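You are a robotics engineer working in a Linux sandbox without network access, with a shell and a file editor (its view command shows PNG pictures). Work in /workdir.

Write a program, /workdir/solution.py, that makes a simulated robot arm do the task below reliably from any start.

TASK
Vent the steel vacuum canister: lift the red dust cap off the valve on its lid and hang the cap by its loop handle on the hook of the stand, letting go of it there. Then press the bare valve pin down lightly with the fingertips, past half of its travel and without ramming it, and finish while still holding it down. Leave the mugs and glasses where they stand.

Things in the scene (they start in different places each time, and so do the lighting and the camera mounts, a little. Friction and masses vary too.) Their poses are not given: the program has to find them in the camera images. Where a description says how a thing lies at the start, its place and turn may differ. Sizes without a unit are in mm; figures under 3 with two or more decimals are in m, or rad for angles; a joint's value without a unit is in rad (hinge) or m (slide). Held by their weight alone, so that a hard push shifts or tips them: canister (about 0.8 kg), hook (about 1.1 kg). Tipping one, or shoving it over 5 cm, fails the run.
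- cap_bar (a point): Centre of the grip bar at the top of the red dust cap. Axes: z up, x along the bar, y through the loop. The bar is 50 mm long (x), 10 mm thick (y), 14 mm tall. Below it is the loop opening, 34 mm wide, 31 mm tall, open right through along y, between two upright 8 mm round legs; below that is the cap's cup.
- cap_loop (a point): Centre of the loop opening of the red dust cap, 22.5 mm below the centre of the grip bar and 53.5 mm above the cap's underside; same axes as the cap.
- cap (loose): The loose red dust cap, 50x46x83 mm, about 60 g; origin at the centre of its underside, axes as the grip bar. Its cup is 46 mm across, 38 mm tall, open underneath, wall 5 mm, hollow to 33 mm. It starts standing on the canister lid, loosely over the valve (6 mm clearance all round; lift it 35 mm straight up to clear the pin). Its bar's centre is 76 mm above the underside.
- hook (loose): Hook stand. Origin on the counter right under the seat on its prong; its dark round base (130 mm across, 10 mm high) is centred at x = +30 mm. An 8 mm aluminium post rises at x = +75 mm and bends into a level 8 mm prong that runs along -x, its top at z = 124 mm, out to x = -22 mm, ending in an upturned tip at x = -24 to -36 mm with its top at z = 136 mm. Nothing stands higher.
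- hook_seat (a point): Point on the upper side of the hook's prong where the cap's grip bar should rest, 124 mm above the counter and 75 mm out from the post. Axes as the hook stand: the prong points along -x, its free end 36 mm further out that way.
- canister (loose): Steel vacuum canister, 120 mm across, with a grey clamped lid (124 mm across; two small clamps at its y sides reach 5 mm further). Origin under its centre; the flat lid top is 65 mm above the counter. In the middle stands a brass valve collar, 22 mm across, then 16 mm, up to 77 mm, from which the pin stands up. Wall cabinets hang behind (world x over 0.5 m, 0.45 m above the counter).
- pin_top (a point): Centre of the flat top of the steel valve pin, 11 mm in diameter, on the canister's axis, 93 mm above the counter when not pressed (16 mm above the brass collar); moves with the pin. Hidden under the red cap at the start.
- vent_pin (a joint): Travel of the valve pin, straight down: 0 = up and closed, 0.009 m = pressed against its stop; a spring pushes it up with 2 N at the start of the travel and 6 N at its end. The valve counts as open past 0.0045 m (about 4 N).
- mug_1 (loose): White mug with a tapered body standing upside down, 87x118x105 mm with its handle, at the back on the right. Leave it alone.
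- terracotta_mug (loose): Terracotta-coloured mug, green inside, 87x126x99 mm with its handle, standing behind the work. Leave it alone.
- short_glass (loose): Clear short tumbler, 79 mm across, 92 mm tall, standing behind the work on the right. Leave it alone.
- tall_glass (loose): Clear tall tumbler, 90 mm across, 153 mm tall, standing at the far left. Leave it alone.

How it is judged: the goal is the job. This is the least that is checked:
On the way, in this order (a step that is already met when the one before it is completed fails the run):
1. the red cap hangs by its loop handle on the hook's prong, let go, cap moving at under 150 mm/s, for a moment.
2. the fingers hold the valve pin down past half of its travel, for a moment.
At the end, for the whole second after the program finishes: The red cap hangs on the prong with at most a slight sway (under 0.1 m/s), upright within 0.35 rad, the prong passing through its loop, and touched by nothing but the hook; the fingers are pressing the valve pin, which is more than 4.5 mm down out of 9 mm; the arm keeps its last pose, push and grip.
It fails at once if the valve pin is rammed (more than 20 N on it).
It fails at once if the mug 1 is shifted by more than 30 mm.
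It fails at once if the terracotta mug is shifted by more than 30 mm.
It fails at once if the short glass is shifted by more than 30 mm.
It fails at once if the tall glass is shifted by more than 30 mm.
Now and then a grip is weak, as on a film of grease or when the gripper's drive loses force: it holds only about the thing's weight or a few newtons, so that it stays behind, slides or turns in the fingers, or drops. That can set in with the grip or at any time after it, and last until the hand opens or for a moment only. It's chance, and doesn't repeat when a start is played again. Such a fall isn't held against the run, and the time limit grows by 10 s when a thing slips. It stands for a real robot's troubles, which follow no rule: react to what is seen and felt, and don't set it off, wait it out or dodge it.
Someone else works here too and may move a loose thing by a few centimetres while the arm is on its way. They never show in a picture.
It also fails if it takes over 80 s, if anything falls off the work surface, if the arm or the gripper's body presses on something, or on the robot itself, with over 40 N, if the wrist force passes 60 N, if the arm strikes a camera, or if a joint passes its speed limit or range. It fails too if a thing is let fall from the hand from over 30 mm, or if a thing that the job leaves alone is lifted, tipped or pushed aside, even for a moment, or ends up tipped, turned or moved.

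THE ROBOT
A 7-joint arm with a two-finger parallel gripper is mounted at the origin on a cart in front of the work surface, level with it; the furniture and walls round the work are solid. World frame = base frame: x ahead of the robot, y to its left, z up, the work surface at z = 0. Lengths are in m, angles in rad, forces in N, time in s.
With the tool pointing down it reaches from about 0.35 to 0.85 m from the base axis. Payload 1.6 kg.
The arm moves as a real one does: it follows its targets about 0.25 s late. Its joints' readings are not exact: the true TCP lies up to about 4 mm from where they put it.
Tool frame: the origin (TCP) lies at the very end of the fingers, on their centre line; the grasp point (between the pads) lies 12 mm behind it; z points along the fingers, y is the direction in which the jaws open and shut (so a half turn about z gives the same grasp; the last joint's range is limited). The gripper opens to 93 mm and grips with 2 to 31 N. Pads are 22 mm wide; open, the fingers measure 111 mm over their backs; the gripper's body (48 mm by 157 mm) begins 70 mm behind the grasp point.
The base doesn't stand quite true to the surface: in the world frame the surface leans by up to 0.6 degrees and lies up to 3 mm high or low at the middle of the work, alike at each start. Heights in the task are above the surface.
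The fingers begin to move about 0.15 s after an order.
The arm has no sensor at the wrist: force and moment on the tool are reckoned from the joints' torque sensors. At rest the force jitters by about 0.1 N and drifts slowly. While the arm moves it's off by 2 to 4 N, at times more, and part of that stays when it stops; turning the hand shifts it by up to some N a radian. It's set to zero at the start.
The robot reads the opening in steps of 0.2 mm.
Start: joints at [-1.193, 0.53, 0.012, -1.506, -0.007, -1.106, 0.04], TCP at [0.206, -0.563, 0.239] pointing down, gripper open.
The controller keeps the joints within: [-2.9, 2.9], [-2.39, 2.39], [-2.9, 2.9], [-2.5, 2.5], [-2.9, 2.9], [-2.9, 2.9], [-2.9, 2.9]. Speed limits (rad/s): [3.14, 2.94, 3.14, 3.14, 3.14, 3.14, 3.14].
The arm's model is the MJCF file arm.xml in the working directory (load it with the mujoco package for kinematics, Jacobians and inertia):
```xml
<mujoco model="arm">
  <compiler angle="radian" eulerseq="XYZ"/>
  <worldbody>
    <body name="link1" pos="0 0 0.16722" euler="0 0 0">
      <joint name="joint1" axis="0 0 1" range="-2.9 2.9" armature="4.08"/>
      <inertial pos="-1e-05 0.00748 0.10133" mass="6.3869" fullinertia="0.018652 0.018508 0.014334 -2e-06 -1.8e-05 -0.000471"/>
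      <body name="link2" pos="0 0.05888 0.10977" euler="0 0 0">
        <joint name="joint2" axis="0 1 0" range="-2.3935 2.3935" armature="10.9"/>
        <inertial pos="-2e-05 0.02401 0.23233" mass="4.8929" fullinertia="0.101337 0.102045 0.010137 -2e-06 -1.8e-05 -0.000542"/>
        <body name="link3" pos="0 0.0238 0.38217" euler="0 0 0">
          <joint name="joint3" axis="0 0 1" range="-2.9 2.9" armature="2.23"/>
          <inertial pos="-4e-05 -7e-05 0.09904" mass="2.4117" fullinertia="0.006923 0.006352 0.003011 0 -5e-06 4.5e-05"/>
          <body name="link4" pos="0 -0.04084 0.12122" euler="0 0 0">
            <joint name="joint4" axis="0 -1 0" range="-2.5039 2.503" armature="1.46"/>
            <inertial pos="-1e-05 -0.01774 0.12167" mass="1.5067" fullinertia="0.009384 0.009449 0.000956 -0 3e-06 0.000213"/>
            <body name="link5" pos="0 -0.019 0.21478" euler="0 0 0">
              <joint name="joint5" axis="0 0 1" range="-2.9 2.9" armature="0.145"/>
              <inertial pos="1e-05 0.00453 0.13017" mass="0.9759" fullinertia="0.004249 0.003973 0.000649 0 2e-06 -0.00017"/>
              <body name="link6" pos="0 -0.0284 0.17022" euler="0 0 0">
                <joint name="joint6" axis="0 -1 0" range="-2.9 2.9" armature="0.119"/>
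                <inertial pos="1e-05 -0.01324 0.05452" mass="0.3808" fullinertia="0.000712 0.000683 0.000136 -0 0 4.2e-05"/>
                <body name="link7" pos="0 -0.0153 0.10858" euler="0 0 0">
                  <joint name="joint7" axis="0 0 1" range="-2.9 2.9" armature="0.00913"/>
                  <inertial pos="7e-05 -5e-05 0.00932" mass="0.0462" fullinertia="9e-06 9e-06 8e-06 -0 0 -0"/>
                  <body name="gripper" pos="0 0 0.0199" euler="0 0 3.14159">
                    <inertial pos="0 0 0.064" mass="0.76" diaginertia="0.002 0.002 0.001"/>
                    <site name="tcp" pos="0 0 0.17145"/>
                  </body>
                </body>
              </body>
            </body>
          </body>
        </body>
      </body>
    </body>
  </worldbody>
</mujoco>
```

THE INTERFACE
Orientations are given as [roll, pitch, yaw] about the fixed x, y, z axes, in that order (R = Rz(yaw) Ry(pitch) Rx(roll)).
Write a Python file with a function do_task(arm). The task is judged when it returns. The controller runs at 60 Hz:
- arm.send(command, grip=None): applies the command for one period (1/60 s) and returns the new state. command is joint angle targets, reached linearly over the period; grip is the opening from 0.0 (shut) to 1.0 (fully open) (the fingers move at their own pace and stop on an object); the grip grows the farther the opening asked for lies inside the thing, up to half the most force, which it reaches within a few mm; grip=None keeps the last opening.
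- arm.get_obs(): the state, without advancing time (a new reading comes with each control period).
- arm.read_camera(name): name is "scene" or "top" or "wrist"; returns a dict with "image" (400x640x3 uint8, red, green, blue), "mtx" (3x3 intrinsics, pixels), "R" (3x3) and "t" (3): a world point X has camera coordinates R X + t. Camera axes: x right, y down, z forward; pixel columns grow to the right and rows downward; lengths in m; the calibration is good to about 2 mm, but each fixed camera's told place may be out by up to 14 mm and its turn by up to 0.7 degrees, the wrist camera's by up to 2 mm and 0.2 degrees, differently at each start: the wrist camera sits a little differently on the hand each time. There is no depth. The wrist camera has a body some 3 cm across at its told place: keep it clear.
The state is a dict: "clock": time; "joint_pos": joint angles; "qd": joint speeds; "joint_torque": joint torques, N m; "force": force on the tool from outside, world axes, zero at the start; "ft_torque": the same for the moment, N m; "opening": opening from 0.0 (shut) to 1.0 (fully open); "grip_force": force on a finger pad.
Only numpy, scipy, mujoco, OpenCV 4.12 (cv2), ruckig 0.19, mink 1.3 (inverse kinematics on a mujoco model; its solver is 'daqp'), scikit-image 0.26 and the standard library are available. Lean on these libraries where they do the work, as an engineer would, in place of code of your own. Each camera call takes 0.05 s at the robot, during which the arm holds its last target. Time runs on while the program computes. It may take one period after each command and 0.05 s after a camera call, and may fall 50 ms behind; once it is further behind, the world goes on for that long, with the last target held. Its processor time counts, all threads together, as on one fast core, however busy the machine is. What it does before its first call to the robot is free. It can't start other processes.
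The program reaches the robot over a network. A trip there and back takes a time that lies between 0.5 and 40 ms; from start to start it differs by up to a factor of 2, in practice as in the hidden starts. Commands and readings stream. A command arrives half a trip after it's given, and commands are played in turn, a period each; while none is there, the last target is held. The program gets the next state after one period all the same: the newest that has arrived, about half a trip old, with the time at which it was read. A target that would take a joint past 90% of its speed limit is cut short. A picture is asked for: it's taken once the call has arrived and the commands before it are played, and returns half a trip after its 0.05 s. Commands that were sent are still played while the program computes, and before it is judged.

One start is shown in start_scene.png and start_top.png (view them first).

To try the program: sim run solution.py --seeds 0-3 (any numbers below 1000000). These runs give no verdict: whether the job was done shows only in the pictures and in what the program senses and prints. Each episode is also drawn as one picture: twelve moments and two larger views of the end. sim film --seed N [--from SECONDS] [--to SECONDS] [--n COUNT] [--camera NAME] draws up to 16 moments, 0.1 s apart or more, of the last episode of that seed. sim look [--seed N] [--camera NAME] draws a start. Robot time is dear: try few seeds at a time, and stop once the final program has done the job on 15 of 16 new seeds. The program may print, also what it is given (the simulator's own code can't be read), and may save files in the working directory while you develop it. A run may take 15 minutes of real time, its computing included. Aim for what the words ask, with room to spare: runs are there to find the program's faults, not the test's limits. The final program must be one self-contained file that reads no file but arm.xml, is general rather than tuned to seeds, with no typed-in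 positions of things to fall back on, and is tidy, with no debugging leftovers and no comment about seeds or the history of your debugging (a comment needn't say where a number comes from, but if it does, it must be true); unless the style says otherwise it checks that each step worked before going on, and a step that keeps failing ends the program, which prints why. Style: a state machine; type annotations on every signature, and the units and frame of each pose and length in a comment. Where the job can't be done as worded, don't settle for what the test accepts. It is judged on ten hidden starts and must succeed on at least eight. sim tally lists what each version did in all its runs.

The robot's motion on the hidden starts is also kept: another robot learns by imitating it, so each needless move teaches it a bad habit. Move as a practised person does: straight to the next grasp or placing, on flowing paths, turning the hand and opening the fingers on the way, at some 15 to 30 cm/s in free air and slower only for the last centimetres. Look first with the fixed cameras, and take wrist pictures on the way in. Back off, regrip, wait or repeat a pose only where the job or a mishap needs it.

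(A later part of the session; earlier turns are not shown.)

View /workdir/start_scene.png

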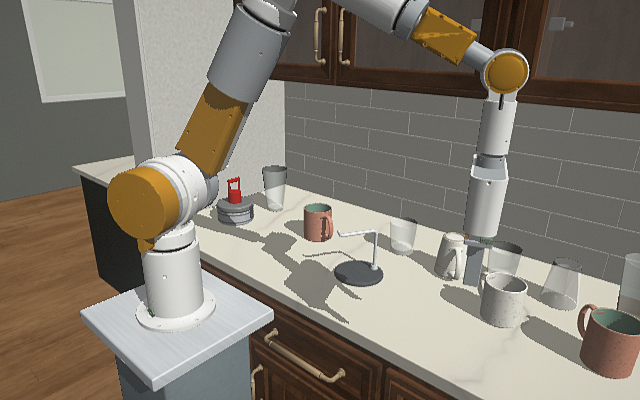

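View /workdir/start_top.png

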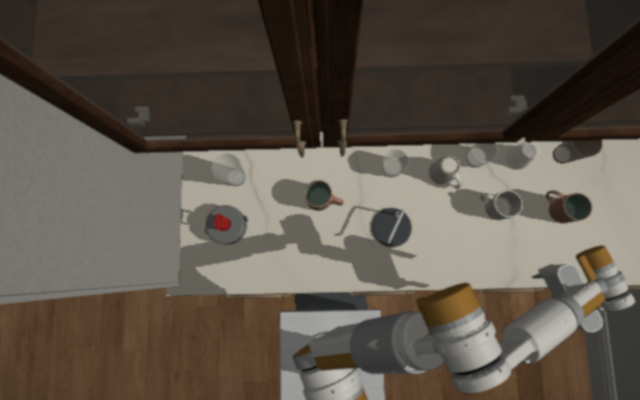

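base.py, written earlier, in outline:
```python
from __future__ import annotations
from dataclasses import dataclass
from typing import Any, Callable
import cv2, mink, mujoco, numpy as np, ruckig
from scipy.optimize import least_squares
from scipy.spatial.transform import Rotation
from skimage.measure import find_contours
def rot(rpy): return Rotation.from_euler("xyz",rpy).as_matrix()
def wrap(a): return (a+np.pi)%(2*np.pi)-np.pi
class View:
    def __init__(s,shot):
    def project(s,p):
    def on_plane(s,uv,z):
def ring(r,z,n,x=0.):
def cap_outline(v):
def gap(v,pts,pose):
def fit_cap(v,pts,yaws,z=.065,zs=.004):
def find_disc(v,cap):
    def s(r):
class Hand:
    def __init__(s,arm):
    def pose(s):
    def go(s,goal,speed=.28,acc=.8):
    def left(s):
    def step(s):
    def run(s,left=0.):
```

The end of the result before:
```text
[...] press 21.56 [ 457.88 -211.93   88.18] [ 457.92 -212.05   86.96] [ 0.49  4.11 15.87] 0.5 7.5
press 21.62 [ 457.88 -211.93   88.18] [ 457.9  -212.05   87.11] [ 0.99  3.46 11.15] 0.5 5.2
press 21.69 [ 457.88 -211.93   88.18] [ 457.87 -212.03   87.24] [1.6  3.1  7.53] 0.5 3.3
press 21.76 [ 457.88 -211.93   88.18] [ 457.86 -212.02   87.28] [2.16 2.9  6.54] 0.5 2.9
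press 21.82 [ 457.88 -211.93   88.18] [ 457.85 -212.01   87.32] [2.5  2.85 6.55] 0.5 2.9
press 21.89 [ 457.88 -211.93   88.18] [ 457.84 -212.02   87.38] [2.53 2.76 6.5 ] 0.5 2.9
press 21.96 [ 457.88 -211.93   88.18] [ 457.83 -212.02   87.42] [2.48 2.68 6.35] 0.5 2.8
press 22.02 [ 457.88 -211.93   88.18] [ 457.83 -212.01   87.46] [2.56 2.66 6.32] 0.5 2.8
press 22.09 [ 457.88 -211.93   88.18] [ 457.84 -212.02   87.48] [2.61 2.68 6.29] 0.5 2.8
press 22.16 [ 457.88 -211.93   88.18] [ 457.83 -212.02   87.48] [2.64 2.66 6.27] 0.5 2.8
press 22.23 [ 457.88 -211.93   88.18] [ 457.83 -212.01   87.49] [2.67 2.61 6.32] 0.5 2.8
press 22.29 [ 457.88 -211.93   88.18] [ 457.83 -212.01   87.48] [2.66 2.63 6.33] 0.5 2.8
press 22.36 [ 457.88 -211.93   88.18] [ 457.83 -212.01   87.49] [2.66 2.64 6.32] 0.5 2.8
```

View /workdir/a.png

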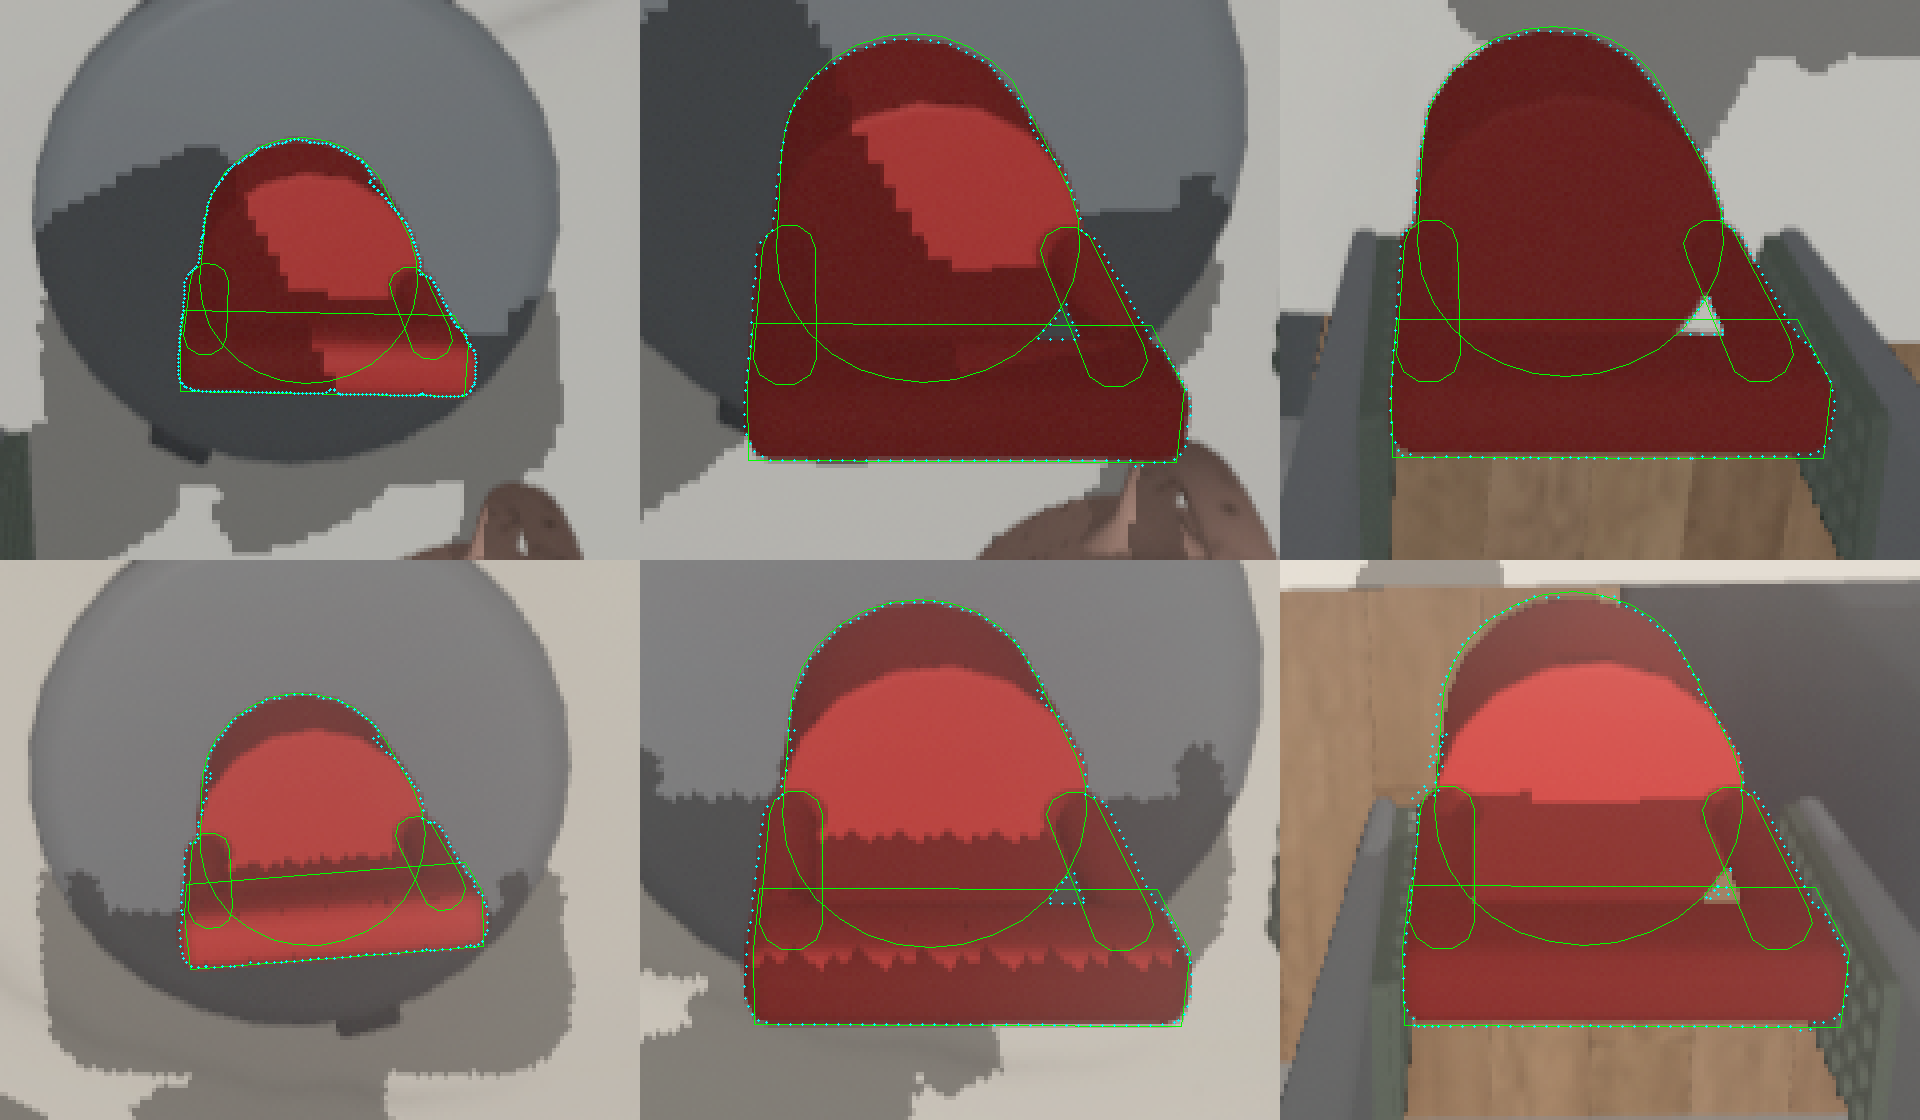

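```bash
cd /workdir; cat > t3.py <<'E'
from base import *
import base,pickle
np.set_printoptions(precision=2,suppress=True,linewidth=200)
def cap_outline(v):
    im=v.image.astype(np.float32);r,g,b=cv2.split(im)
    ex=r-2*g+b
    m=((ex>.45*(r+6))&(r>2*b)).astype(np.uint8)
    k3=np.ones((3,3),np.uint8)
    n,lab,st,_=cv2.connectedComponentsWithStats(cv2.dilate(m,k3,iterations=3))
    if n<2: return None
    k=1+np.argmax(st[1:,4]);x,y,w,h,_=st[k]
    m=(m*(lab==k))[y:y+h,x:x+w].astype(np.uint8);im=im[y:y+h,x:x+w]
    core=cv2.erode(m,k3);wide=cv2.dilate(m,k3)
    def near(wt):
        wt=wt.astype(np.float32)[...,None]+1e-6;return cv2.GaussianBlur(im*wt,(7,7),.9)/cv2.GaussianBlur(wt,(7,7),.9)[...,None]
    F=near(core+.002*m);B=near(1-wide+.002*(1-m))
    a=((im-B)*(F-B)).sum(2)/(((F-B)**2).sum(2)+1)
    a=np.clip(a,core,wide)
    c=find_contours(a,.5)
    if not c: return None
    p=np.vstack(c)[:,::-1]+[x,y]
    return p[::max(1,len(p)//150)]
def model(rr=.004,cr=.023,lx=.021,lr=.004,bl=.025,ch=0.,top=.083):
    a=np.linspace(0,2*np.pi,12,endpoint=False)+np.pi/12
    sec=np.c_[rr*np.cos(a)+np.sign(np.cos(a))*(.005-rr),rr*np.sin(a)+np.sign(np.sin(a))*(.007-rr)+top-.007]
    base.CAP_PARTS[:]=[np.vstack([ring(cr-ch,0,28),ring(cr,.038,28)]),np.array([[x,y,z] for x in(-bl,bl) for y,z in sec])]+[np.vstack([ring(lr,z,10,x) for z in(.038,.072)]) for x in(-lx,lx)]
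if __name__=='__main__':
  data=[]
  for nm,z in(('f227d5',.066),('3036b0',.0685)):
    log,pics=pickle.load(open(f'dat/r_{nm}.pkl','rb'))
    for k in(3,4,5,6,7,8): 
      v=View(pics[k][1]);data.append((v,cap_outline(v),z))
  for kw in[dict(rr=r) for r in(.002,.003,.004,.005)]+[dict(rr=.004,ch=.0005),dict(rr=.005,ch=.0005),dict(rr=.005,cr=.0228)]:
    model(**kw);rs=[fit_cap(v,p,[0,.6],zs=.05) for v,p,z in data]
    print(kw,np.array([r[0] for r in rs])*10,np.array([r[1][2]-d[2] for r,d in zip(rs,data)])*1000)
  model(rr=.004);ims=[]
  for v,p,z in data[2::2]+data[:1]:
    c,x=fit_cap(v,p,[0,.6],zs=.05);print(x*1000)
    u0=np.maximum(0,(p.mean(0)-[80,70]).astype(int));im=v.image[u0[1]:u0[1]+140,u0[0]:u0[0]+160,::-1];im=(255*(im/255)**.6).astype(np.uint8);im=cv2.resize(im,None,fx=4,fy=4,interpolation=cv2.INTER_NEAREST)
    for part in CAP_PARTS:
        uv=v.project(part@rot([0,0,x[3]]).T+x[:3]);cv2.polylines(im,[cv2.convexHull(((uv-u0+.5)*4).astype(np.int32))],True,(0,255,0))
    for q in p: cv2.circle(im,tuple(((q-u0+.5)*4).astype(int)),1,(255,255,0),-1)
    ims.append(im)
  cv2.imwrite('a.png',np.vstack([np.hstack(ims[:3]),np.hstack(ims[3:])]))
  ims=[]
  log,pics=pickle.load(open(f'dat/r_3036b0.pkl','rb'));ims=[pics[9][1]['image'][120:340,60:280],pics[10][1]['image'][40:260,150:370],pics[14][1]['image'][20:240,300:520]]
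  log,pics=pickle.load(open(f'dat/r_f227d5.pkl','rb'));ims+=[pics[10][1]['image'][80:300,360:580],pics[12][1]['image'][0:220,240:460],pics[17][1]['image'][100:320,220:440]]
  ims=[cv2.resize(i[...,::-1],None,fx=3,fy=3,interpolation=cv2.INTER_CUBIC) for i in ims]
  cv2.imwrite('b.png',np.vstack([np.hstack(ims[:3]),np.hstack(ims[3:])]))
E
python t3.py
```

View /workdir/a.png

View /workdir/b.png

```text
{'rr': 0.002} [ 1.26  1.01  1.15  1.24  1.75  1.77 12.52  1.01  1.11  1.27  1.88  1.64] [ -7.18  -8.55  -7.12  -6.99  -3.81  -4.6  -24.53  -9.44  -7.6   -7.37  -4.13  -4.6 ]
{'rr': 0.003} [ 1.26  0.96  1.04  1.11  1.61  1.49 12.18  0.98  1.04  1.16  1.79  1.57] [ -6.97  -7.92  -5.99  -5.84  -3.04  -3.58 -13.76  -8.7   -6.47  -6.33  -3.24  -3.74]
{'rr': 0.004} [ 1.3   0.98  0.95  1.02  1.75  1.62 12.2   1.01  1.    1.1   1.86  1.69] [ -6.73  -7.27  -4.93  -4.74  -2.66  -2.75 -14.17  -8.    -5.32  -5.09  -2.38  -2.87]
{'rr': 0.005} [ 1.37  1.06  0.9   0.97  1.83  1.78 15.09  1.08  0.96  1.07  1.91  1.81] [ -6.44  -6.43  -3.87  -3.69  -1.41  -1.88 -11.75  -7.22  -4.13  -3.93  -1.43  -1.95]
{'rr': 0.004, 'ch': 0.0005} [ 1.    0.72  0.66  0.74  1.45  1.48 12.2   0.9   0.74  0.84  1.5   1.43] [ -5.74  -5.47  -3.51  -3.4   -1.61  -2.09 -12.32  -6.07  -3.7   -3.35  -1.43  -1.9 ]
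{'rr': 0.005, 'ch': 0.0005} [ 1.07  0.79  0.64  0.72  1.59  1.7  12.22  0.98  0.73  0.81  1.6   1.6 ] [ -5.47  -4.72  -2.41  -2.29  -0.53  -1.11 -11.77  -5.35  -2.5   -2.11  -0.48  -0.9 ]
{'rr': 0.005, 'cr': 0.0228} [ 1.24  0.89  0.82  0.89  1.71  1.71 15.04  0.98  0.9   1.    1.78  1.68] [ -4.95  -5.19  -3.17  -3.02  -0.92  -1.48 -10.56  -6.02  -3.33  -3.09  -0.93  -1.41]
[422.08 175.76  61.07 -58.53]
[422.63 175.49  63.34 -51.62]
[ 465.35 -205.58   54.33  609.69]
[ 459.17 -212.57   63.18  595.82]
[ 459.52 -213.34   66.12  601.63]
[422.49 179.26  59.27 -68.35]
```

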